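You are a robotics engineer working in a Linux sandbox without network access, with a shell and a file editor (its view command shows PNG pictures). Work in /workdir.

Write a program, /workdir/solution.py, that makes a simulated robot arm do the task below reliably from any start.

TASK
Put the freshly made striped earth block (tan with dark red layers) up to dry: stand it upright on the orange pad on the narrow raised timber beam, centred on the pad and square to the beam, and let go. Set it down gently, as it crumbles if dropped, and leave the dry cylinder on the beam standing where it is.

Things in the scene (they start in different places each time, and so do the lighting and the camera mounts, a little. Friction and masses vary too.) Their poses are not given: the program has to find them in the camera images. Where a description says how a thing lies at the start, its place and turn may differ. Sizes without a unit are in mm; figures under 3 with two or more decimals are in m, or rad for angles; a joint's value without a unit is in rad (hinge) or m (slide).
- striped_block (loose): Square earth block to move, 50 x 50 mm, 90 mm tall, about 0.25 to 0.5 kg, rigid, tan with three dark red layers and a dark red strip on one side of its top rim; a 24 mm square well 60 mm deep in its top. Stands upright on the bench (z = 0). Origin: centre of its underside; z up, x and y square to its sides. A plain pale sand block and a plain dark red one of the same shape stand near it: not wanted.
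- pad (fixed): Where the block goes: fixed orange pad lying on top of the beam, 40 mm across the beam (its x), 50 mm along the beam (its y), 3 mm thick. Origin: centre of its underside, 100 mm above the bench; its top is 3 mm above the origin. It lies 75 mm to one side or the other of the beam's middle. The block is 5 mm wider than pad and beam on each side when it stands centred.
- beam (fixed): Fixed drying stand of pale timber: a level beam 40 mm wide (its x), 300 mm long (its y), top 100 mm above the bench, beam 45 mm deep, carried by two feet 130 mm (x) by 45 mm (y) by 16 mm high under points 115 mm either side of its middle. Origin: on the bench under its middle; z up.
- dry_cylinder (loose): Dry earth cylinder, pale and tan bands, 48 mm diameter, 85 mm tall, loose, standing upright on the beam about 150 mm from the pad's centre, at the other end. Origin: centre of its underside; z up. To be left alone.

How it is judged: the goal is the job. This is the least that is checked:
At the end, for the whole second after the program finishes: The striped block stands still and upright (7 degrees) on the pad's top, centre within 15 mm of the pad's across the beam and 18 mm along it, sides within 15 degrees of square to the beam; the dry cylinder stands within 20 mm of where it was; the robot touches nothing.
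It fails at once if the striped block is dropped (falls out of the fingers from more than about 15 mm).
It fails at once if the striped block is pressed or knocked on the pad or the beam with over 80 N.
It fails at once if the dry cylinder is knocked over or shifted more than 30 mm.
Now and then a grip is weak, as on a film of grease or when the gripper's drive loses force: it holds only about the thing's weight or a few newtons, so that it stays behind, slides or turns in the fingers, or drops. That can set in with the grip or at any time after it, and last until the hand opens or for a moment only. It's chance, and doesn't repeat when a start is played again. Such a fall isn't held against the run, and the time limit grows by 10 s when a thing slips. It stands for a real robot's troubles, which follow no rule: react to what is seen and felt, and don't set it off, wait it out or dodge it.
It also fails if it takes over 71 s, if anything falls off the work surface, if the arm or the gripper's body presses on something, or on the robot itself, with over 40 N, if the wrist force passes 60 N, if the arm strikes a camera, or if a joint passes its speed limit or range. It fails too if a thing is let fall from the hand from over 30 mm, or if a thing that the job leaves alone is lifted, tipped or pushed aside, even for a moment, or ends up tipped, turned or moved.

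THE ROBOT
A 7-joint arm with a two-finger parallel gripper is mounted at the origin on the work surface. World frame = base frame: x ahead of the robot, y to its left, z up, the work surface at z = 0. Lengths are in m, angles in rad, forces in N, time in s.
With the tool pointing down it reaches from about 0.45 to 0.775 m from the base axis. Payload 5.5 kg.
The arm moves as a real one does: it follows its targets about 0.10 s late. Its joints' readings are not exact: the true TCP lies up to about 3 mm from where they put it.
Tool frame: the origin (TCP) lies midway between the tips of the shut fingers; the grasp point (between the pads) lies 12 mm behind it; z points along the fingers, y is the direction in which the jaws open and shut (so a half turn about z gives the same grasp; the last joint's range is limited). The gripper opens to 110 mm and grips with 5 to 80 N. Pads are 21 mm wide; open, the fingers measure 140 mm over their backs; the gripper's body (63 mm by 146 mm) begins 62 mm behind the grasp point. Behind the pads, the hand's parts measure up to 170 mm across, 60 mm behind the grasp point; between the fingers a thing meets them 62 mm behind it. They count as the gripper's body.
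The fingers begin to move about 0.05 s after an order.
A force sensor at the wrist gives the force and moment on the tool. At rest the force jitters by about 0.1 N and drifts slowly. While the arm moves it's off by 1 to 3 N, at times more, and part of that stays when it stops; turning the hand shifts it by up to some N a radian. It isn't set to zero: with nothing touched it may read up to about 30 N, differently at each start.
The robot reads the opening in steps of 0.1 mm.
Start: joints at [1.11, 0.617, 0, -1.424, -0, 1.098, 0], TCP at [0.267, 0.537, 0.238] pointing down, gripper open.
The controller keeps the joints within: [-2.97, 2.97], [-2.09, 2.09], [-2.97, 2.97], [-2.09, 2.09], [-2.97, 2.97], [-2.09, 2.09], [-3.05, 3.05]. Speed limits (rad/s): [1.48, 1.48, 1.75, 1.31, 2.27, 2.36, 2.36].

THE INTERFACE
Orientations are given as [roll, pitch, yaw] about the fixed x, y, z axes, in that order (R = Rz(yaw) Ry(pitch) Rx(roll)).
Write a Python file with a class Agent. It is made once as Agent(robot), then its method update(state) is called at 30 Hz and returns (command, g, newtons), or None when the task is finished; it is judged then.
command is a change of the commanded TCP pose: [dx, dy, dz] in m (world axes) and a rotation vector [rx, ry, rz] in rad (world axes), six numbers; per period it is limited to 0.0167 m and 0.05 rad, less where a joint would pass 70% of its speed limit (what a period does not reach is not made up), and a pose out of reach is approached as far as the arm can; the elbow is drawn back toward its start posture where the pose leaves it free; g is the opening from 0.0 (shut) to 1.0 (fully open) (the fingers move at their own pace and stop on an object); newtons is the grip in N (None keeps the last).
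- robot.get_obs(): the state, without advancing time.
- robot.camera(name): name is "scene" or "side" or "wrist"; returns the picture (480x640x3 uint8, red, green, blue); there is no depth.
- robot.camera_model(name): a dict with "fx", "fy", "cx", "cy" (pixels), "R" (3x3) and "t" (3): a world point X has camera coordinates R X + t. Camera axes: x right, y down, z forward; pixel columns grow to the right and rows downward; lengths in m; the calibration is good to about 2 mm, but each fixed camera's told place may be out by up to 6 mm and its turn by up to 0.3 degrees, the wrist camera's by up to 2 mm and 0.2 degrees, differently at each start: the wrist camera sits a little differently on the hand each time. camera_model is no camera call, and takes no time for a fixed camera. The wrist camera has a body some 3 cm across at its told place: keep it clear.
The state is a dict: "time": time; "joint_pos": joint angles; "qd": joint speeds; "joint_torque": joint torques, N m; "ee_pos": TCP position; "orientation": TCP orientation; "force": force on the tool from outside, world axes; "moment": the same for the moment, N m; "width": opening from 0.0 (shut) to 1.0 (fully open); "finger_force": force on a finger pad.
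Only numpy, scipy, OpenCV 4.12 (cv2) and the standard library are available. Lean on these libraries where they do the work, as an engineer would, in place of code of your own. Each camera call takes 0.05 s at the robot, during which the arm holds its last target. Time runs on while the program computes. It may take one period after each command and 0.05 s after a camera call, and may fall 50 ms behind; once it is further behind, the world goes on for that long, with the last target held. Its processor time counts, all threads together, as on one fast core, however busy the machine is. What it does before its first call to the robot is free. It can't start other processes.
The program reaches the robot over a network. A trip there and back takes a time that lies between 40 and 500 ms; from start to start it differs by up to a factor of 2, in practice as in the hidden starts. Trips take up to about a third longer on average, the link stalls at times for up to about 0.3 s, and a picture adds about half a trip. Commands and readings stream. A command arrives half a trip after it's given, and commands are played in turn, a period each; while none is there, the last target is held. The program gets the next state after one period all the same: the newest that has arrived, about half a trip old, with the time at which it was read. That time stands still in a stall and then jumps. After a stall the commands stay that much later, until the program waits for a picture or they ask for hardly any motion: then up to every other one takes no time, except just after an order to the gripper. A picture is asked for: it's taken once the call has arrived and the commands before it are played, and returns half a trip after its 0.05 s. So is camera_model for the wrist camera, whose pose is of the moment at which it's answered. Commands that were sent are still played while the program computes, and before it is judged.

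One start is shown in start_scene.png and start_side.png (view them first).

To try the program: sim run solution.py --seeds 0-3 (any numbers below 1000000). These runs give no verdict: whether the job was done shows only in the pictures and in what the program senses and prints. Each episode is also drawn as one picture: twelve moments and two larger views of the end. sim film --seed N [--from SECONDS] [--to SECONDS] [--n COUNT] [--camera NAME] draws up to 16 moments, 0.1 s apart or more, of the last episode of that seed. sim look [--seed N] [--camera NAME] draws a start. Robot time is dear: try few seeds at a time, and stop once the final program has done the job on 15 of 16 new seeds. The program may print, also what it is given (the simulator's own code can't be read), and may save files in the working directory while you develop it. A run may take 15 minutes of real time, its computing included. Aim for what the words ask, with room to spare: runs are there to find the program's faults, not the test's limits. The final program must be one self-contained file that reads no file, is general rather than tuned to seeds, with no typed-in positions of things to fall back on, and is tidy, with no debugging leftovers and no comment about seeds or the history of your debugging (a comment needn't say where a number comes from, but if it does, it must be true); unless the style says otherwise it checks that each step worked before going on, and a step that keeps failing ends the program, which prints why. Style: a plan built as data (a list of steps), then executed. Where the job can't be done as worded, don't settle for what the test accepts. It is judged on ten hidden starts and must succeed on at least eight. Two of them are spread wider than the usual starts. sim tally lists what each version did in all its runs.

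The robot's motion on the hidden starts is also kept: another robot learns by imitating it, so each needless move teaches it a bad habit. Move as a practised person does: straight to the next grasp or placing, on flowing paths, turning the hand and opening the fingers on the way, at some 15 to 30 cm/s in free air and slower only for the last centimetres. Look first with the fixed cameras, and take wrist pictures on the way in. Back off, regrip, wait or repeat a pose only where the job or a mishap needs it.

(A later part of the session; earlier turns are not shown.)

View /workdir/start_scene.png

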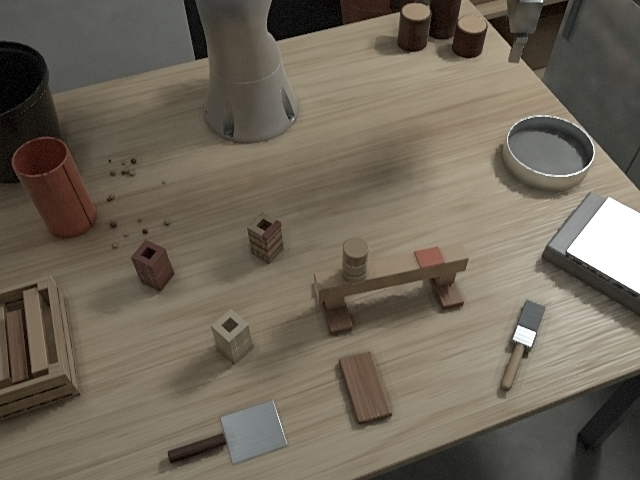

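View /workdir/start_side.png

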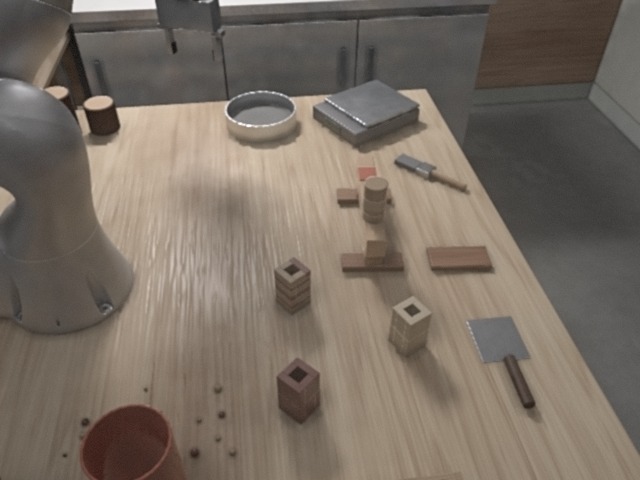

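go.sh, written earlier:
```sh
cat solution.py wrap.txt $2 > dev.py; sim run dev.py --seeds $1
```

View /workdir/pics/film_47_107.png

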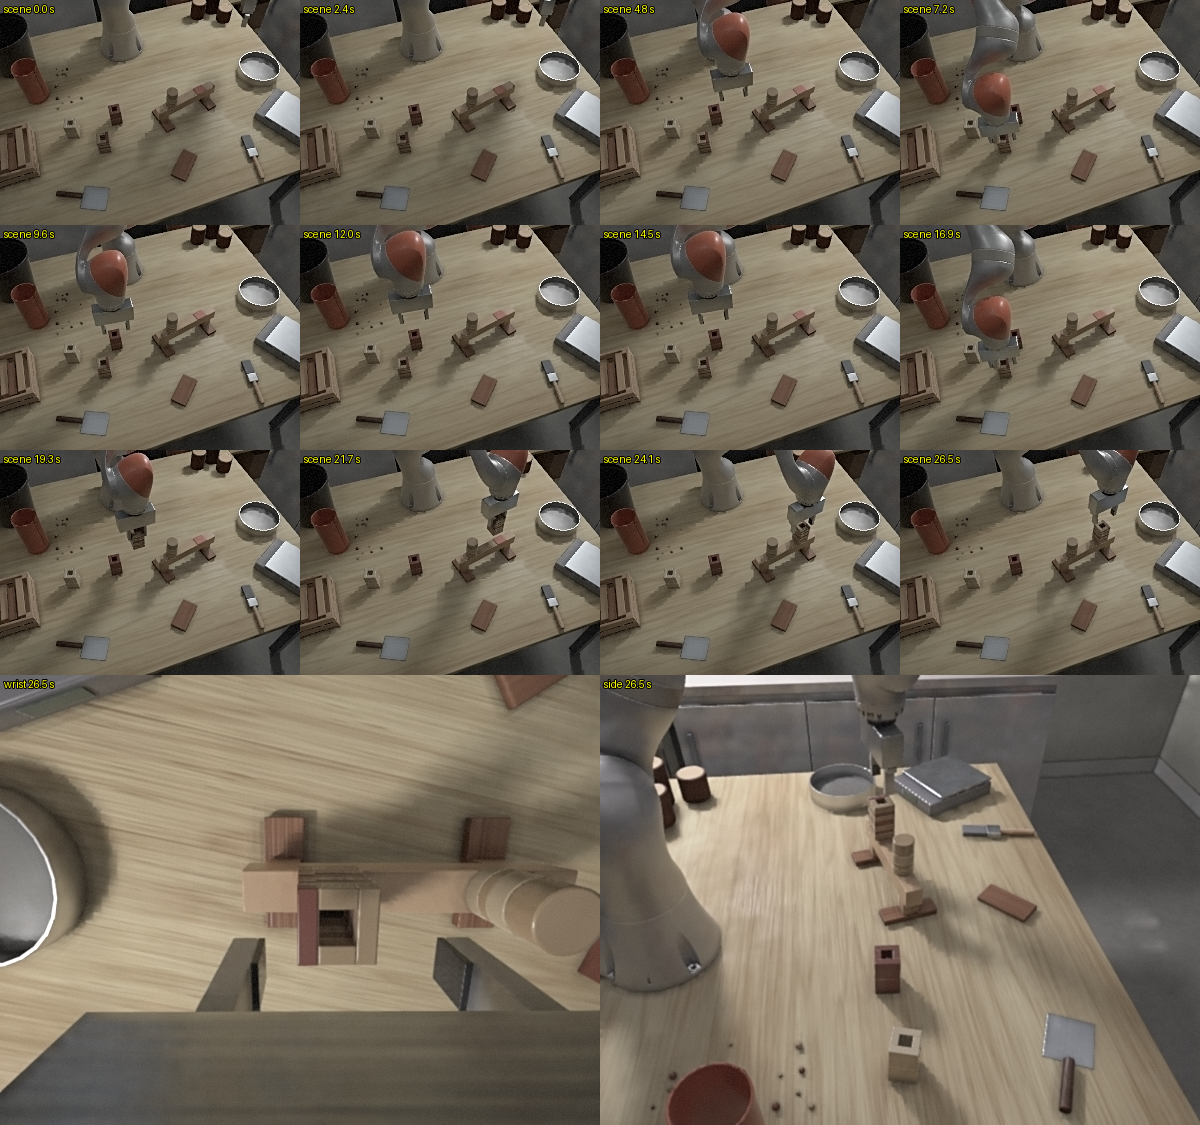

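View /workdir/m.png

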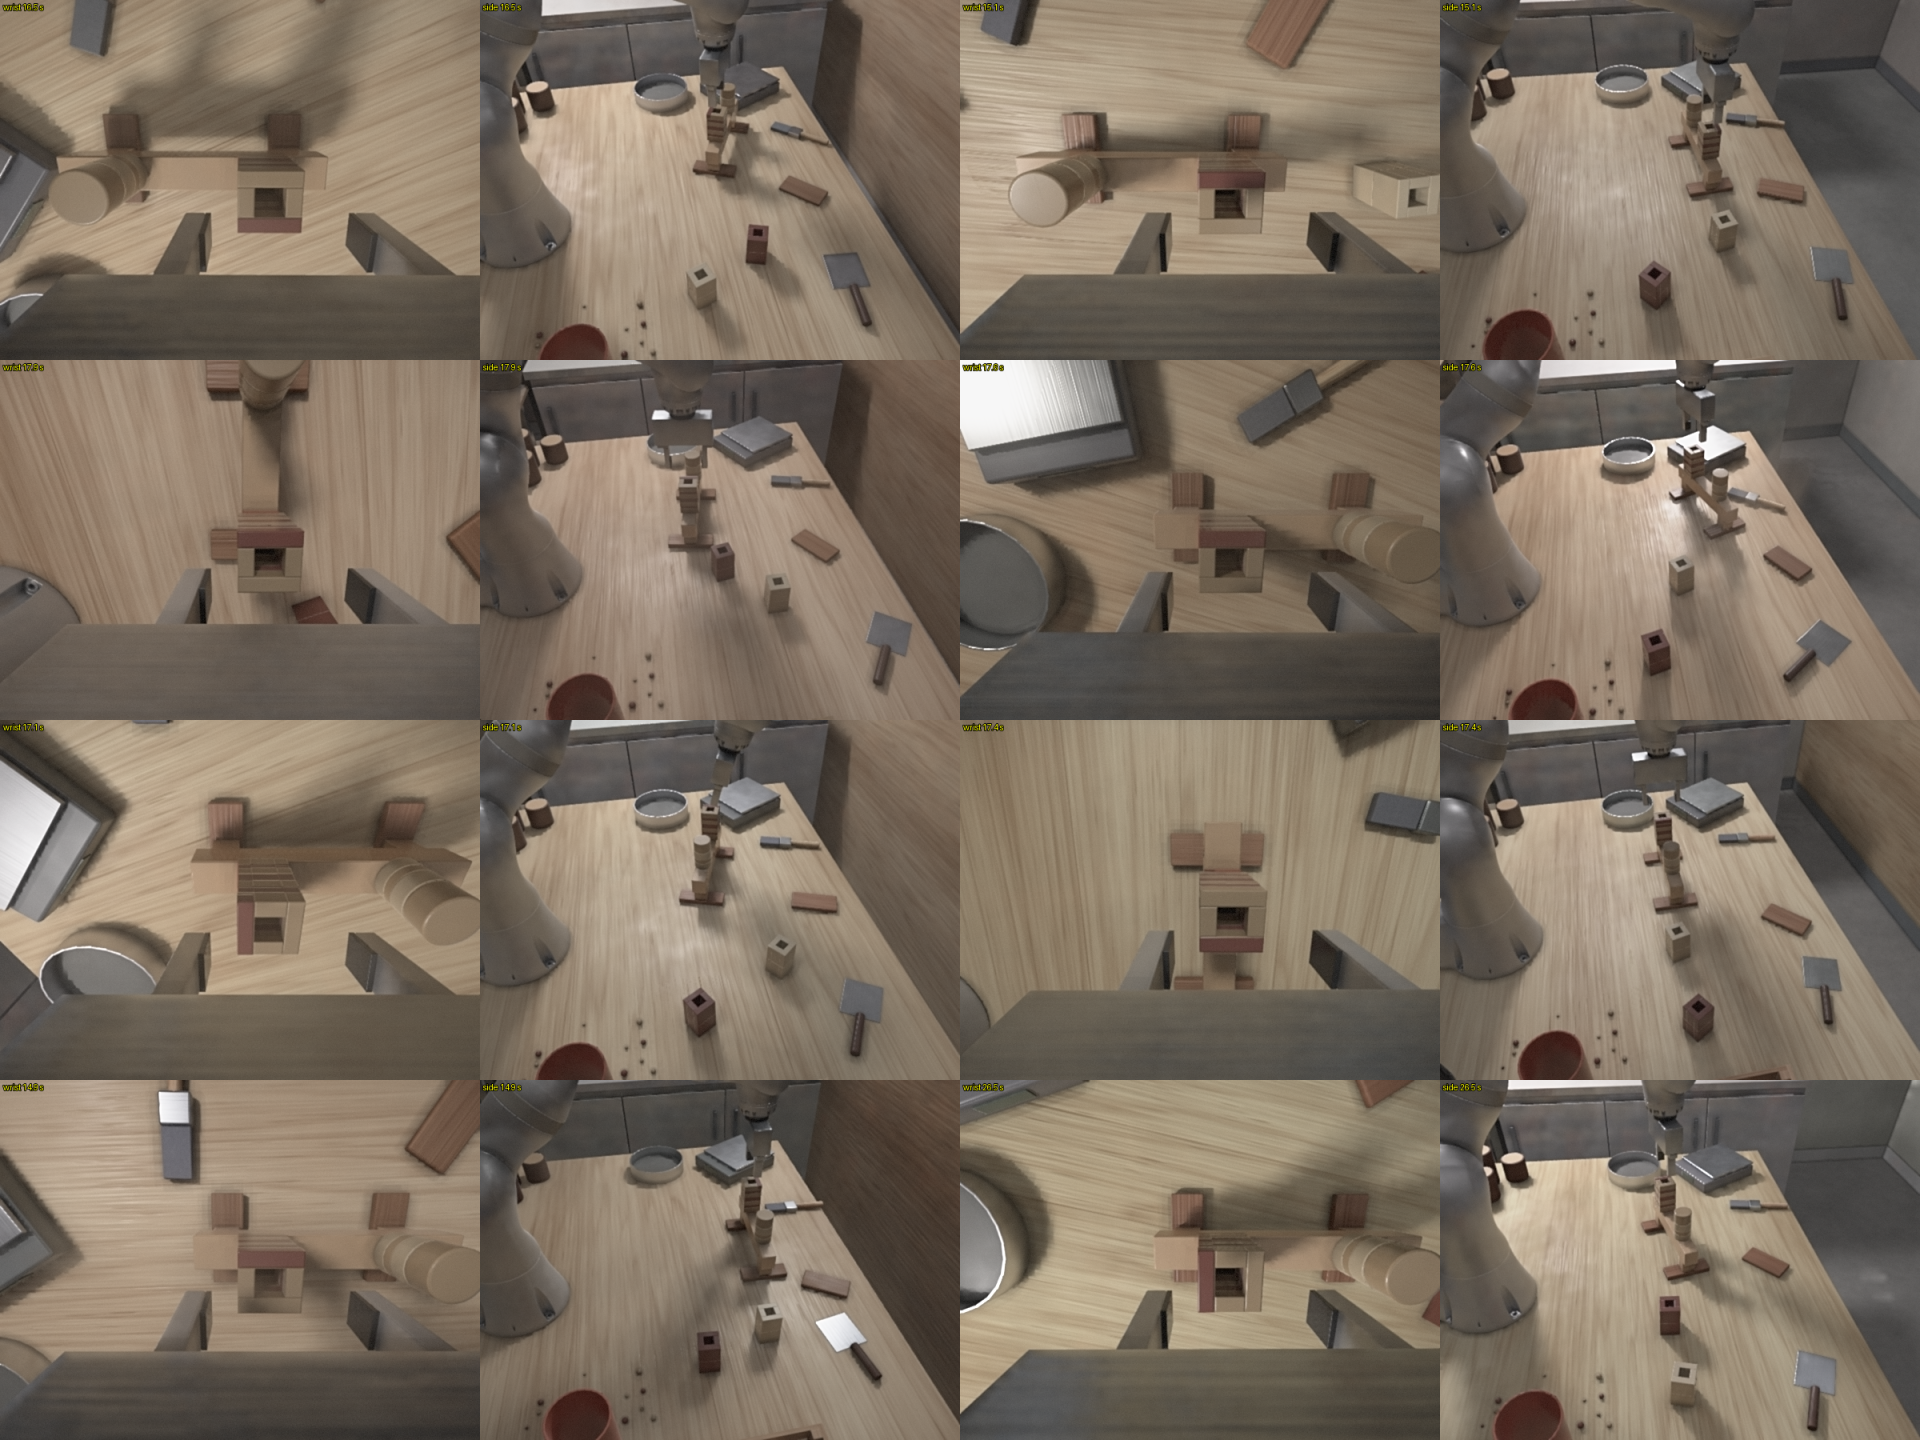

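```bash
cd /workdir; sh go.sh 7 inj2.txt | cut -c1-200; cat > inj3.txt <<'E'

def higher(a):
    LOG['test']=1
    yield from a.follow(curve(a.hand,pose(UP*.024)@a.hand))
PLAN[2]=PLAN[2]._replace(then='higher');PLAN.append(Step('higher',higher,'shut',None))
E
sh go.sh 3 inj3.txt
```

```bash
cd /workdir; sed -n '1,/^class Agent/p' solution.py; python -m pyflakes solution.py 2>&1 | head
```

```text
seed 7: ran (44.11 s, 2.23 s of it while the program computed)
  peaks (forces smoothed over 0.04 s; joint_speed as a share of its limit): {'wrist_N': 21.21, 'joint_speed': 0.56}
  printed:
    log 1142456896
    laid at [ 0.4187 -0.0718  0.025 ] axis [-0.0864  0.9963  0.    ] strip [0.9963 0.0864 0.    ]
    Seen 5.0 mm across, -1.1 mm along and 4.7 degrees off the pad.
    The block stands on the pad.
    survey@0.0 clear@15.2 search@15.2 approach@16.1 reach@20.6 [0.55, 0.53, 0.55, 0.45] shut@22.4 plan carry@22.5 check grip@22.5 carry@23.0 lay down@23.8 approach@28.6 reach@30.5 [0.66, 0.59, 0.66, 0
    block [0.6175 0.2225 0.103 ] pad [0.6221 0.2202]
seed 7 drawn, picture: /workdir/pics/film_48_7.png
1 run
seed 3: ran (17.72 s, 0.47 s of it while the program computed)
  peaks (forces smoothed over 0.04 s; joint_speed as a share of its limit): {'wrist_N': 20.4, 'joint_speed': 0.45}
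  printed:
    log 1227604175
    10.8 s: the block has shifted in the fingers
    Seen 0.1 mm across, 1.0 mm along and -0.7 degrees off the pad.
    The block stands on the pad.
    survey@0.0 approach@0.0 reach@5.0 [0.55, 0.50] shut@7.4 plan carry@7.4 check grip@7.4 carry@7.9 aim@10.2 [0.45, 0.50, 0.49, 0.53, 0.56, 0.52, 0.53, 0.54, 0.56, 0.88, 0.50] lower@10.8 release@14.2 inspect@15.6 [0.56, 0.53]
    block [0.5744 0.2141 0.103 ] pad [0.5743 0.2131]
seed 3 drawn, picture: /workdir/pics/film_49_3.png
1 run
```

```text
"""Stand the striped earth block on the orange pad of the drying beam.

Things are found by fitting edge models of them to the pictures: first in the
fixed cameras, then in the wrist camera on the way in.  The job is the list PLAN
at the end of the file; each step checks its result and names the step to go on
with if the check fails, and a slip always leads to "clear".
Poses are 4x4 matrices, units are m, rad, N and s.
"""
from collections import Counter, namedtuple
from itertools import product

import cv2
import numpy as np
from scipy.interpolate import BPoly
from scipy.ndimage import maximum_filter
from scipy.spatial.transform import Rotation

cv2.setNumThreads(1)

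# The things
BLOCK_HALF, BLOCK_HEIGHT, WELL_HALF = 0.025, 0.090, 0.012
LAYERS = ((0.0165, 0.025), (0.0385, 0.053), (0.066, 0.075))  # heights of the red layers
STRIP_DEPTH = 0.010
SEEN_HALF = 0.0244                                           # the block looks a little slimmer than it is
PAD_TOP = 0.103
PAD_HALF = (0.020, 0.025)
BEAM_MIDDLE, CYLINDER_PLACE = 0.075, 0.150                   # along the beam from the pad

# The robot
PERIOD = 1 / 30
FULL_OPENING = 0.110
GRASP_POINT = 0.012                                          # behind the TCP
SHOULDER, UPPER_ARM, FOREARM, WRIST_TO_TCP = 0.36, 0.42, 0.40, 0.2835
JOINT_RANGE = np.array([2.97, 2.09, 2.97, 2.09, 2.97, 2.09, 3.05])
JOINT_SPEED = np.array([1.48, 1.48, 1.75, 1.31, 2.27, 2.36, 2.36])

# How the job is done
TRAVEL_SPEED, NEAR_SPEED, CREEP_SPEED = 0.28, 0.17, 0.006
TURN_SPEED = 1.0
RAMP = 0.5                  # time to get up to speed
OPENING = 0.080
CARRY_GRIP = 35.0
SET_DOWN_GRIP = 11.0        # light enough for the block to yield in the fingers on contact
STAND_OFF = 0.100           # from the grasp back to where the wrist picture is taken
HOVER = 0.048               # of the block over the pad's level for the wrist picture
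TOUCH_FORCE, BUMP_FORCE = 3.5, 10.0
MAX_TRIES = 4
DONE = "done"

UP = np.array([0.0, 0.0, 1.0])


class Failed(Exception):
    """A step's check did not pass."""


class Slipped(Failed):
    """The block is no longer between the fingers."""


# ------------------------------------------------------------------ geometry

def pose(xyz=(0, 0, 0), rotvec=(0, 0, 0)):
    """Pose, or stack of poses, from position and rotation vector."""
    xyz, rotvec = np.broadcast_arrays(np.asarray(xyz, float), np.asarray(rotvec, float))
    T = np.zeros(xyz.shape[:-1] + (4, 4))
    T[..., :3, :3] = Rotation.from_rotvec(rotvec.copy()).as_matrix()
    T[..., :3, 3] = xyz
    T[..., 3, 3] = 1
    return T


def apply(T, points):
    return points @ np.swapaxes(T[..., :3, :3], -1, -2) + T[..., None, :3, 3]


def inverse(T):
    return np.linalg.inv(T)


def turn_between(A, B):
    """Rotation vector, in world axes, that turns pose A into pose B."""
    return Rotation.from_matrix(B[..., :3, :3] @ np.swapaxes(A[..., :3, :3], -1, -2)).as_rotvec()


def distance(A, B):
    return np.linalg.norm(A[:3, 3] - B[:3, 3])


def standing(block):
    return block[2, 2] > 0.5


def on_bench(block):
    return block[2, 3] < PAD_TOP / 2


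def box_points(low, high, spacing=1.0):
    """Points on the surface of a box; by default its corners."""
    axes = [np.linspace(a, b, int(np.ceil((b - a) / spacing)) + 1) for a, b in zip(low, high)]
    points = np.array(list(product(*axes)))
    return points[(np.isclose(points, low) | np.isclose(points, high)).any(1)]


QUARTER_TURNS = pose(rotvec=np.outer(np.arange(4) * np.pi / 2, UP))
BLOCK_BOX = ((-BLOCK_HALF, -BLOCK_HALF, 0), (BLOCK_HALF, BLOCK_HALF, BLOCK_HEIGHT))
BLOCK_MIDDLE = pose(UP * BLOCK_HEIGHT / 2)


def finger_boxes(opening):
    inner, outer = opening / 2, opening / 2 + 0.015
    return [((-0.012, inner, -0.074), (0.012, outer, 0)), ((-0.012, -outer, -0.074), (0.012, -inner, 0))]


# ------------------------------------------------------------------ edge models
# A model is an array of edge samples, one per row: the point, the way out of
# the outlined patch, the normal of its face, and weights for the expected step in
# (brightness, redness, yellowness) from outside to inside; zeros accept any step.

ANY, DARK, DARK_RED, ORANGE = (0, 0, 0), (-0.8, 0, 0), (-0.8, 2.0, 0), (0, 2.0, 0)


def outline(centre, u, v, colour=ANY, spacing=0.010, only_u=False):
    """Edges of a rectangle with half sides u and v that faces u x v."""
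    centre, u, v = (np.array(a, float) for a in (centre, u, v))
    normal = np.cross(u, v) / np.linalg.norm(np.cross(u, v))
    rows = []
    for along, out in [(u, v), (u, -v)] + ([] if only_u else [(v, u), (v, -u)]):
        count = max(2, round(2 * np.linalg.norm(along) / spacing))
        for s in (2 * np.arange(count) + 1) / count - 1:
            rows.append(np.r_[centre + out + s * along, out / np.linalg.norm(out), normal, colour])
    return np.array(rows)


def turned(model, turns):
    return np.vstack([np.hstack([model[:, i:i + 3] @ T[:3, :3].T for i in (0, 3, 6)] + [model[:, 9:]])
                      for T in turns])


def side_band(low, high, colour, **options):
    """A band across the block's +x side."""
    return outline((SEEN_HALF, 0, (low + high) / 2), (0, SEEN_HALF, 0), (0, 0, (high - low) / 2),
                   colour, **options)


def top_square(half, colour, spacing):
    return outline(UP * BLOCK_HEIGHT, (half, 0, 0), (0, half, 0), colour, spacing)


def stand_model():
    """The beam and its feet in the pad's frame, whose y points to the cylinder."""
    parts = [outline((0, BEAM_MIDDLE, -0.003), (0.02, 0, 0), (0, 0.15, 0), spacing=0.02)]
    for side in (-1, 1):
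        parts.append(outline((side * 0.02, BEAM_MIDDLE, -0.0255), (0, side * 0.15, 0), (0, 0, 0.0225),
                             spacing=0.03))
        foot = outline((0, BEAM_MIDDLE + side * 0.115, 0.016 - PAD_TOP), (0.065, 0, 0), (0, 0.0225, 0), DARK_RED)
        parts.append(foot[np.abs(foot[:, 0]) > 0.025])
    return np.vstack(parts)


def strip_model():
    """The red strip on the +x side of the rim, as seen from the top and from three sides."""
    middle, half = (SEEN_HALF + WELL_HALF) / 2, (SEEN_HALF - WELL_HALF) / 2
    ends = [outline((middle, side * SEEN_HALF, BLOCK_HEIGHT - STRIP_DEPTH / 2), (-side * half, 0, 0),
                    (0, 0, STRIP_DEPTH / 2), DARK_RED, 0.004) for side in (-1, 1)]
    return np.vstack([outline((middle, 0, BLOCK_HEIGHT), (half, 0, 0), (0, SEEN_HALF, 0), DARK_RED, 0.008),
                      side_band(BLOCK_HEIGHT - STRIP_DEPTH, BLOCK_HEIGHT, DARK_RED, only_u=True), *ends])


WELL = top_square(WELL_HALF, DARK, 0.005)
STRIP = strip_model()
STRIPES = turned(np.vstack([side_band(*layer, DARK_RED, spacing=0.013, only_u=True) for layer in LAYERS]),
                 QUARTER_TURNS)
PLAIN_BLOCK = np.vstack([WELL, top_square(SEEN_HALF, ANY, 0.008),
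                         turned(side_band(0, BLOCK_HEIGHT, ANY, spacing=0.022), QUARTER_TURNS)])
LAYERED_BLOCK = np.vstack([PLAIN_BLOCK, STRIPES])
STRIPED_BLOCK = np.vstack([LAYERED_BLOCK, STRIP, top_square(SEEN_HALF, ANY, 0.004),
                           turned(side_band(0, BLOCK_HEIGHT, ANY, spacing=0.005), QUARTER_TURNS)])
PAD = outline((0, 0, 0), (PAD_HALF[0], 0, 0), (0, PAD_HALF[1], 0), ORANGE, 0.004)
STAND = np.vstack([PAD, stand_model()])


# ------------------------------------------------------------------ vision

MAP_CORNER, MAP_SIZE, MAP_CELL = np.array([0.25, -0.55]), (320, 600), 0.002    # the bench within reach


class View:
    """A picture with its camera; `covered` marks the pixels that the hand hides."""

    def __init__(self, image, intrinsics, camera_pose, covered=None):
        self.K, self.to_camera = intrinsics, inverse(camera_pose)
        logs = np.log(cv2.GaussianBlur(image.astype(np.float32), (0, 0), 0.7) + 8)
        mix = np.float32([[1 / 3, 1 / 3, 1 / 3], [1, -1, 0], [0, 1, -1]])
        clear = np.ones(image.shape[:2], np.float32) if covered is None else np.float32(covered == 0)
        self.channels = np.dstack([cv2.transform(logs, mix), clear])

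    def sample(self, pixels):
        return cv2.remap(self.channels, pixels.astype(np.float32), None, cv2.INTER_LINEAR)

    def shows(self, point):
        return self.sample(project(self.K, apply(self.to_camera, point[None]))[None])[0, 0, 3] > 0.99

    def evidence(self, model, poses, reach):
        """For each pose, the visible edges' summed agreement with the picture, and their count.

        The picture is compared at `reach` to either side of each edge.
        """
        T = (self.to_camera @ poses).astype(np.float32)
        model = model.astype(np.float32)
        turn = np.swapaxes(T[:, :3, :3], 1, 2)
        points = apply(T, model[:, :3])
        facing = -np.einsum("mnk,mnk->mn", model[:, 6:9] @ turn, points) / np.linalg.norm(points, axis=2)
        pixels = project(self.K, points)
        out = project(self.K, points + 0.001 * (model[:, 3:6] @ turn)) - pixels
        out *= np.maximum(reach / 0.001, 1.1 / (np.linalg.norm(out, axis=2, keepdims=True) + 1e-6))
        inside, outside = self.sample(pixels - out), self.sample(pixels + out)
        step = (inside - outside)[..., :3]
        signed = np.einsum("mnk,nk->mn", step, model[:, 9:])
        unsigned = np.sqrt(step ** 2 @ np.float32([1, 6, 6]))
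        agreement = np.tanh(np.where(model[:, 9:].any(1), signed, unsigned) / 0.35)
        weight = np.clip(5 * facing - 0.5, 0, 1) * (np.minimum(inside[..., 3], outside[..., 3]) > 0.99)
        return (agreement * weight).sum(1), weight.sum(1)

    def score(self, model, poses, reach, least_count=0.0):
        """Mean agreement, up to 1, over at least `least_count` edges, so that hiding edges gains nothing."""
        total, count = self.evidence(model, poses, reach)
        return total / (np.maximum(count, least_count) + 0.05 * len(model))

    def fit(self, model, start, frame, spans, steps, rounds=3, least_count=0.0):
        """Best pose and its score, searched coarse to fine along and about the axes of `frame`."""
        spans, steps = np.array(spans, float), np.array(steps, float)
        best = np.zeros(6)
        for _ in range(rounds + 1):
            counts = np.round(spans / steps).astype(int)
            axes = [b + s * np.arange(-n, n + 1) for b, s, n in zip(best, steps, counts)]
            grid = np.stack(np.meshgrid(*axes), -1).reshape(-1, 6)
            poses = frame @ pose(grid[:, :3], grid[:, 3:]) @ inverse(frame) @ start
            pick = np.argmax(self.score(model, poses, 0.75 * steps[0], least_count))
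            best, steps = grid[pick], steps / 2
            spans = np.where(spans > 0, steps, 0)
        return poses[pick], self.score(model, poses[pick][None], 0.003)[0]

    def fit_level(self, model, start, shift, turn, step=0.004, turn_step=0.12, rounds=3):
        """Fit of a thing that may shift on its support and turn about the vertical."""
        frame = pose(apply(start, model[:, :3]).mean(0))
        return self.fit(model, start, frame, (shift, shift, 0, 0, 0, turn),
                        (step, step, 1, 1, 1, turn_step), rounds)

    def plan_view(self, height):
        """The channels laid out on the level plane at `height`: x down the rows, y along them."""
        plane = np.array([[0, MAP_CELL, MAP_CORNER[0]], [MAP_CELL, 0, MAP_CORNER[1]], [0, 0, height], [0, 0, 1]])
        return cv2.warpPerspective(self.channels, self.K @ self.to_camera[:3] @ plane, MAP_SIZE[::-1],
                                   flags=cv2.INTER_LINEAR | cv2.WARP_INVERSE_MAP)


def project(K, points):
    K = K.astype(points.dtype)
    return points[..., :2] / np.maximum(points[..., 2:], 0.005) * np.diag(K)[:2] + K[:2, 2]


def peaks(response, plan, count):
    """Map cells and bench positions of the strongest peaks that lie well within the picture."""
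    response = response * (cv2.erode(plan[..., 3].copy(), np.ones((21, 21))) > 0.99)
    cells = np.argwhere((response == maximum_filter(response, 21)) & (response > 0))
    cells = cells[np.argsort(-response[tuple(cells.T)])[:count]]
    return [(tuple(cell), MAP_CORNER + MAP_CELL * cell) for cell in cells]


def spot_response(channel, inner, ring):
    """By how much a disc exceeds the ring around it, in the direction where it does so least."""
    size = 2 * round(inner / MAP_CELL) + 1
    centre, around = cv2.blur(channel, (size, size)), cv2.blur(channel, (3, 3))
    shifts = [np.round(ring / MAP_CELL * np.array([np.cos(a), np.sin(a)])).astype(int)
              for a in np.arange(8) * np.pi / 4]
    return centre - np.max([np.roll(around, shift, (0, 1)) for shift in shifts], 0)


def standing_guesses(view, level):
    """Places where a block might stand at this level, by the dark well in its top."""
    plan = view.plan_view(level + BLOCK_HEIGHT)
    return [pose((*xy, level)) for _, xy in peaks(spot_response(-plan[..., 0], 0.007, 0.020), plan, 6)]


def lying_guesses(view, level):
    """Poses in which the block might lie on its side at this level, by the layers on its upper face."""
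    plan = view.plan_view(level + 2 * BLOCK_HALF)
    redness = plan[..., :3] @ np.float32(DARK_RED)
    x, y = np.mgrid[-22:23, -22:23] * MAP_CELL
    pitch = (sum(LAYERS[2]) - sum(LAYERS[0])) / 4
    angles, responses = np.arange(12) * np.pi / 12, []
    for angle in angles:
        along, across = x * np.cos(angle) + y * np.sin(angle), y * np.cos(angle) - x * np.sin(angle)
        face = (np.abs(along) < 1.5 * pitch) & (np.abs(across) < 0.8 * BLOCK_HALF)
        wave = np.cos(2 * np.pi * along / pitch)
        responses.append(cv2.filter2D(redness, -1, (wave - wave[face].mean()) * face))
    guesses = []
    for cell, xy in peaks(np.max(responses, 0), plan, 3):
        angle = angles[np.argmax([response[cell] for response in responses])]
        middle = pose((*xy, level + BLOCK_HALF), UP * angle) @ pose(rotvec=(0, np.pi / 2, 0))
        guesses.append(middle @ inverse(BLOCK_MIDDLE))
    return guesses


def top_end_lead(view, block):
    """By how many edges of well and strip a lying block's pose beats the same pose end for end."""
    def support(T):
        near = view.fit_level(LAYERED_BLOCK, T, 0.002, 0, 0.002, rounds=2)[0]
        total, count = view.evidence(np.vstack([WELL, STRIP]), near @ QUARTER_TURNS, 0.002)
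        return (total - 0.2 * count).max()

    return support(block) - support(end_for_end(block))


def end_for_end(block):
    middle = (block @ BLOCK_MIDDLE)[:3, 3]
    return pose(middle, UP * np.pi) @ pose(-middle) @ block


def fit_in_all(views, model, start):
    """Mean pose and score over the views, each fitted apart because their calibrations differ.

    Also returns each view's own pose.  With three views the worst is left out: the arm may hide the thing.
    """
    views = [view for view in views if view.shows(start[:3, 3])] or views
    fits = [(view, *view.fit_level(model, start, 0.012, 0.06, turn_step=0.06, rounds=2)) for view in views]
    fits = sorted(fits, key=lambda fit: -fit[2])[:2]
    weights = np.array([max(score, 0.01) ** 2 for _, _, score in fits])
    mean = pose(np.average([T[:3, 3] for _, T, _ in fits], 0, weights),
                np.average([turn_between(start, T) for _, T, _ in fits], 0, weights))
    mean[:3, :3] = mean[:3, :3] @ start[:3, :3]
    return mean, np.mean([score for _, _, score in fits]), fits


Sighting = namedtuple("Sighting", "pose shape stripes")


def first_guesses(view):
    return standing_guesses(view, 0)


def guesses_after_fall(view, pad):
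    """The block may stand or lie, on the bench or on the beam."""
    def over_beam(block):
        across, along, _ = (inverse(pad) @ block @ BLOCK_MIDDLE)[:3, 3]
        return abs(across) < 0.03 and abs(along - BEAM_MIDDLE) < 0.16

    on_beam = filter(over_beam, standing_guesses(view, PAD_TOP) + lying_guesses(view, PAD_TOP))
    return [*standing_guesses(view, 0), *lying_guesses(view, 0), *on_beam, pad]


def find_blocks(views, guesses):
    """The blocks near `guesses(view)`, best first, with scores for their shape and for the stripes."""
    starts = []
    for view in views:
        rough = [view.fit_level(PLAIN_BLOCK, guess, 0.004, 0.78, turn_step=0.13, rounds=1) if standing(guess)
                 else view.fit_level(LAYERED_BLOCK, guess, 0.009, 0.2, 0.003, 0.1, rounds=1)
                 for guess in guesses(view)]
        for T, score in sorted(rough, key=lambda fit: -fit[1]):
            new = all(distance(T @ BLOCK_MIDDLE, other @ BLOCK_MIDDLE) > 0.015 for other in starts)
            if new and score > 0.35:
                starts.append(T)
    found = []
    for start in starts:
        T, shape, fits = fit_in_all(views, PLAIN_BLOCK if standing(start) else LAYERED_BLOCK, start)
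        stripes = np.mean([max(view.score(STRIPES, pose(np.outer((-2, 0, 2), 0.001 * T[:3, 2])) @ own, 0.003))
                           for view, own, _ in fits])
        if not standing(T) and sum(top_end_lead(view, own) for view, own, _ in fits) < 0:
            T = end_for_end(T)
        found.append(Sighting(T, shape, stripes))
    return sorted(found, key=lambda block: -block.shape)


def striped_one(blocks):
    striped = [block for block in blocks if block.shape > 0.35 and block.stripes > 0.12]
    if not striped:
        raise Failed("the striped block is not in sight")
    return max(striped, key=lambda block: block.shape + block.stripes).pose


def plain_ones(blocks):
    return [block.pose for block in blocks if block.shape > 0.35 and block.stripes <= 0.12
            and standing(block.pose) and on_bench(block.pose)][:2]


def find_in_hand(view, hand, expected):
    """Pose of the held block, and whether it has slid or turned in the fingers from where it is expected."""
    frame = hand @ pose(-UP * GRASP_POINT)
    ungripped = np.abs(STRIPED_BLOCK[:, 6:9] @ expected[:3, :3].T @ hand[:3, 1]) < 0.5
    model = STRIPED_BLOCK[ungripped]
    count = 1.1 * view.evidence(model, expected[None], 0)[1][0]

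    def refined(start, turn):
        block, _ = view.fit(model, start, frame, (0.0015, 0.0015, 0.003, 0, turn, 0),
                            (0.0015, 0.0015, 0.0015, 1, 0.04, 1), 3, count)
        return block, view.score(model, block[None], 0.0008, count)[0]

    unmoved, unmoved_score = refined(expected, 0)
    guesses = [view.fit(model, pose(-UP * slide) @ unmoved, frame, (0.009, 0, 0.006, 0, 0.5, 0),
                        (0.003, 1, 0.003, 1, 0.1, 1), 1, count)[0] for slide in (-0.015, 0, 0.015, 0.03)]
    moved, moved_score = max((refined(guess, 0.04) for guess in guesses), key=lambda fit: fit[1])
    if max(unmoved_score, moved_score) < 0.2:
        raise Failed("the block in the fingers cannot be made out")
    differs = distance(moved, expected) > 0.004 or np.linalg.norm(turn_between(moved, expected)) > 0.05
    if differs and moved_score > 1.15 * unmoved_score:
        return moved, True
    # The joints tell an unmoved block's height better than the camera does.
    return pose(-UP * (unmoved - expected)[2, 3]) @ unmoved, False


def find_pad(views):
    """Pose of the pad's top, with y along the beam toward the cylinder."""
    rough = []
    for view in views:
        plan = view.plan_view(PAD_TOP)
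        for _, xy in peaks(spot_response(plan[..., 1].copy(), 0.014, 0.038), plan, 3):
            guess = pose((*xy, PAD_TOP))
            rough.append(view.fit(STAND, guess, guess, (0, 0, 0, 0, 0, np.pi), (0.006, 1, 1, 1, 1, 0.04), 0))
    if not rough:
        raise Failed("there is nothing orange in sight")
    fits = [fit_in_all(views, STAND, T) for T, _ in sorted(rough, key=lambda fit: -fit[1])[:3]]
    best = max(fits, key=lambda fit: fit[1])
    other_way = fit_in_all(views, STAND, best[0] @ QUARTER_TURNS[2])
    pad, score, _ = max(best, other_way, key=lambda fit: fit[1])
    if score < 0.25:
        raise Failed("the pad is not in sight")
    return pad


# ------------------------------------------------------------------ motion planning

def joints_for(hands):
    """Joint angles, elbow up, for a stack of hand poses."""
    x, y, z = (hands[:, :3, 3] - WRIST_TO_TCP * hands[:, :3, 2] - SHOULDER * UP).T
    bend = np.arccos(np.clip((x * x + y * y + z * z - UPPER_ARM ** 2 - FOREARM ** 2)
                             / (2 * UPPER_ARM * FOREARM), -1, 1))
    base = np.arctan2(y, x)
    lean = np.arctan2(np.hypot(x, y), z) - np.arctan2(FOREARM * np.sin(bend), UPPER_ARM + FOREARM * np.cos(bend))
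    forearm = Rotation.from_euler("ZY", np.c_[base, lean + bend])
    wrist = (forearm.inv() * Rotation.from_matrix(hands[:, :3, :3])).as_euler("ZYZ")
    return np.c_[base, lean, 0 * base, -bend, wrist]


def orientations_for(q):
    return (Rotation.from_euler("ZY", np.c_[q[:, 0], q[:, 1] - q[:, 3]])
            * Rotation.from_euler("ZYZ", q[:, 4:])).as_matrix()


def within_reach(hands):
    """Whether the poses keep off the joint limits, a straight elbow and a straight wrist."""
    q = joints_for(hands)
    return (np.abs(q) < JOINT_RANGE - 0.04).all() and (q[:, 3] < -0.2).all() and (q[:, 5] > 0.25).all()


def joint_travel(A, B):
    return np.abs(np.diff(joints_for(np.array([A, B])), axis=0)).sum()


def curve(start, goal, via=(), turn_from=0.0, turn_until=0.9):
    """Poses along a Bezier curve; the hand turns between two shares of its length, as the joints would."""
    control = np.array([start[:3, 3], *via, goal[:3, 3]])
    points = BPoly(control[:, None], [0, 1])(np.linspace(0, 1, 61))
    along = np.r_[0, np.cumsum(np.linalg.norm(np.diff(points, axis=0), axis=1) + 1e-9)]
    share = np.clip((along / along[-1] - turn_from) / (turn_until - turn_from), 0, 1)[:, None]
    first, last = joints_for(np.array([start, goal]))
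    path = pose(points)
    path[:, :3, :3] = orientations_for(first + (last - first) * share ** 2 * (3 - 2 * share))
    return path


def path_length(path):
    return np.linalg.norm(np.diff(path[:, :3, 3], axis=0), axis=1).sum()


def timed(path, top_speed, end_speed):
    """The path as one pose per period, with smooth ramps and slowed to `end_speed` toward its end."""
    index = np.linspace(0, len(path) - 1, 8 * len(path))
    path = interpolate(path, index)
    lengths = np.linalg.norm(np.diff(path[:, :3, 3], axis=0), axis=1)
    speed = np.minimum(top_speed, end_speed + 6 * np.cumsum(lengths[::-1])[::-1])
    turns = np.linalg.norm(turn_between(path[:-1], path[1:]), axis=1)
    joints = (np.abs(np.diff(joints_for(path), axis=0)) / (0.5 * JOINT_SPEED)).max(1)
    clock = np.r_[0, np.cumsum(np.max([lengths / speed, turns / TURN_SPEED, joints], 0) + 1e-9)]
    pace = np.convolve(np.ones(int(clock[-1] / PERIOD) + 1), np.hanning(round(RAMP / PERIOD)))
    return interpolate(path, np.interp(np.cumsum(pace) / pace.sum() * clock[-1], clock, np.arange(len(path))))


def interpolate(path, index):
    low = np.minimum(index.astype(int), len(path) - 2)
    share = (index - low)[:, None]
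    A, B = path[low], path[low + 1]
    between = pose(A[:, :3, 3] + share * (B - A)[:, :3, 3], share * turn_between(A, B))
    between[:, :3, :3] = between[:, :3, :3] @ A[:, :3, :3]
    return between


Obstacle = namedtuple("Obstacle", "frame half margin")
BENCH = Obstacle(pose((0, 0, -1)), (3, 3, 1), 0.02)


def stand_obstacles(pad, cylinder_height):
    beam = Obstacle(pad @ pose((0, BEAM_MIDDLE, -PAD_TOP / 2)), (0.02, 0.15, PAD_TOP / 2), 0.025)
    feet = [Obstacle(pad @ pose((0, BEAM_MIDDLE + side * 0.115, -PAD_TOP)), (0.065, 0.0225, 0.016), 0.02)
            for side in (-1, 1)]
    cylinder = Obstacle(pad @ pose((0, CYLINDER_PLACE, 0)), (0.026, 0.030, cylinder_height), 0.035)
    return [beam, *feet, cylinder]


def block_obstacle(block):
    return Obstacle(block @ BLOCK_MIDDLE, (BLOCK_HALF, BLOCK_HALF, BLOCK_HEIGHT / 2), 0.025)


def gaps(poses, points, obstacles):
    """Distance from a moving cloud of points to each obstacle (columns) at each pose (rows)."""
    columns = []
    for obstacle in obstacles:
        beyond = np.abs(apply(inverse(obstacle.frame) @ poses, points)) - obstacle.half
        columns.append((np.linalg.norm(np.maximum(beyond, 0), axis=2) + np.minimum(beyond.max(2), 0)).min(1))
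    return np.array(columns).T


def keeps_clear(path, points, obstacles):
    """Whether the path keeps each obstacle's margin, or as much of it as its two ends have."""
    gap = gaps(path[::2], points, obstacles)
    return (gap > np.min([[o.margin for o in obstacles], gap[0], gap[-1]], 0) - 0.003).all()


def routes(start, goal, lift):
    """Flowing paths from start to goal that set off upward if `lift`, with their extra costs, cheapest first."""
    a, b = start[:3, 3], goal[:3, 3]
    level = (b - a) * (1, 1, 0)
    sideways = np.cross(UP, level) / (np.linalg.norm(level) + 1e-6)
    options = []
    for arch, swerve in product((0, 0.03, 0.07, 0.13), (0, -0.06, 0.06, -0.13, 0.13, -0.22, 0.22)):
        height = max(a[2], b[2]) + arch
        over = np.r_[a[:2], height]
        via = [a + 0.7 * (over - a), over] if lift else [over + 0.3 * level]
        via += [over + 0.45 * level + swerve * sideways, over + 0.9 * level + 0.6 * swerve * sideways]
        options.append((arch + 0.4 * abs(swerve), via))
    return sorted(options, key=lambda option: option[0])


def grasps_of(block, height, slants, shallow=0.0):
    """Hand poses in the block's frame, slanted from its axis by so many degrees, that come from above."""
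    for turn, slant in product(QUARTER_TURNS, np.radians(slants)):
        grasp = pose(UP * height) @ turn @ pose(rotvec=(0, np.pi + slant, 0)) @ pose(UP * (GRASP_POINT - shallow))
        hand = block @ grasp
        if abs(hand[2, 1]) < 0.1 and hand[2, 2] < -0.4:
            yield grasp


def placing_grasps(block):
    """Grasps that can stand the block on the pad.

    A lying block is taken at a slant over its top end, with the camera where it will see the pad.
    """
    return grasps_of(block, 0.062, (0, 15, -15)) if standing(block) else grasps_of(block, 0.052, (35, 45, 60))


def shifting_grasps(block):
    """Grasps that can only move a lying block about the bench."""
    return grasps_of(block, BLOCK_HEIGHT / 2, (90, -90, 70, -70, 110, -110), shallow=0.015)


def placing_error(block, pad):
    """Offset, lean and turn from square of the block relative to the pad."""
    local = inverse(pad) @ block
    turn = (np.arctan2(local[1, 0], local[0, 0]) + np.pi / 4) % (np.pi / 2) - np.pi / 4
    return local[:3, 3], np.arccos(min(local[2, 2], 1)), turn


def well_placed(block, pad):
    offset, lean, turn = placing_error(block, pad)
    return np.abs(offset).max() < 0.007 and lean < 0.1 and abs(turn) < 0.12


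# ------------------------------------------------------------------ the robot

class Agent:
```

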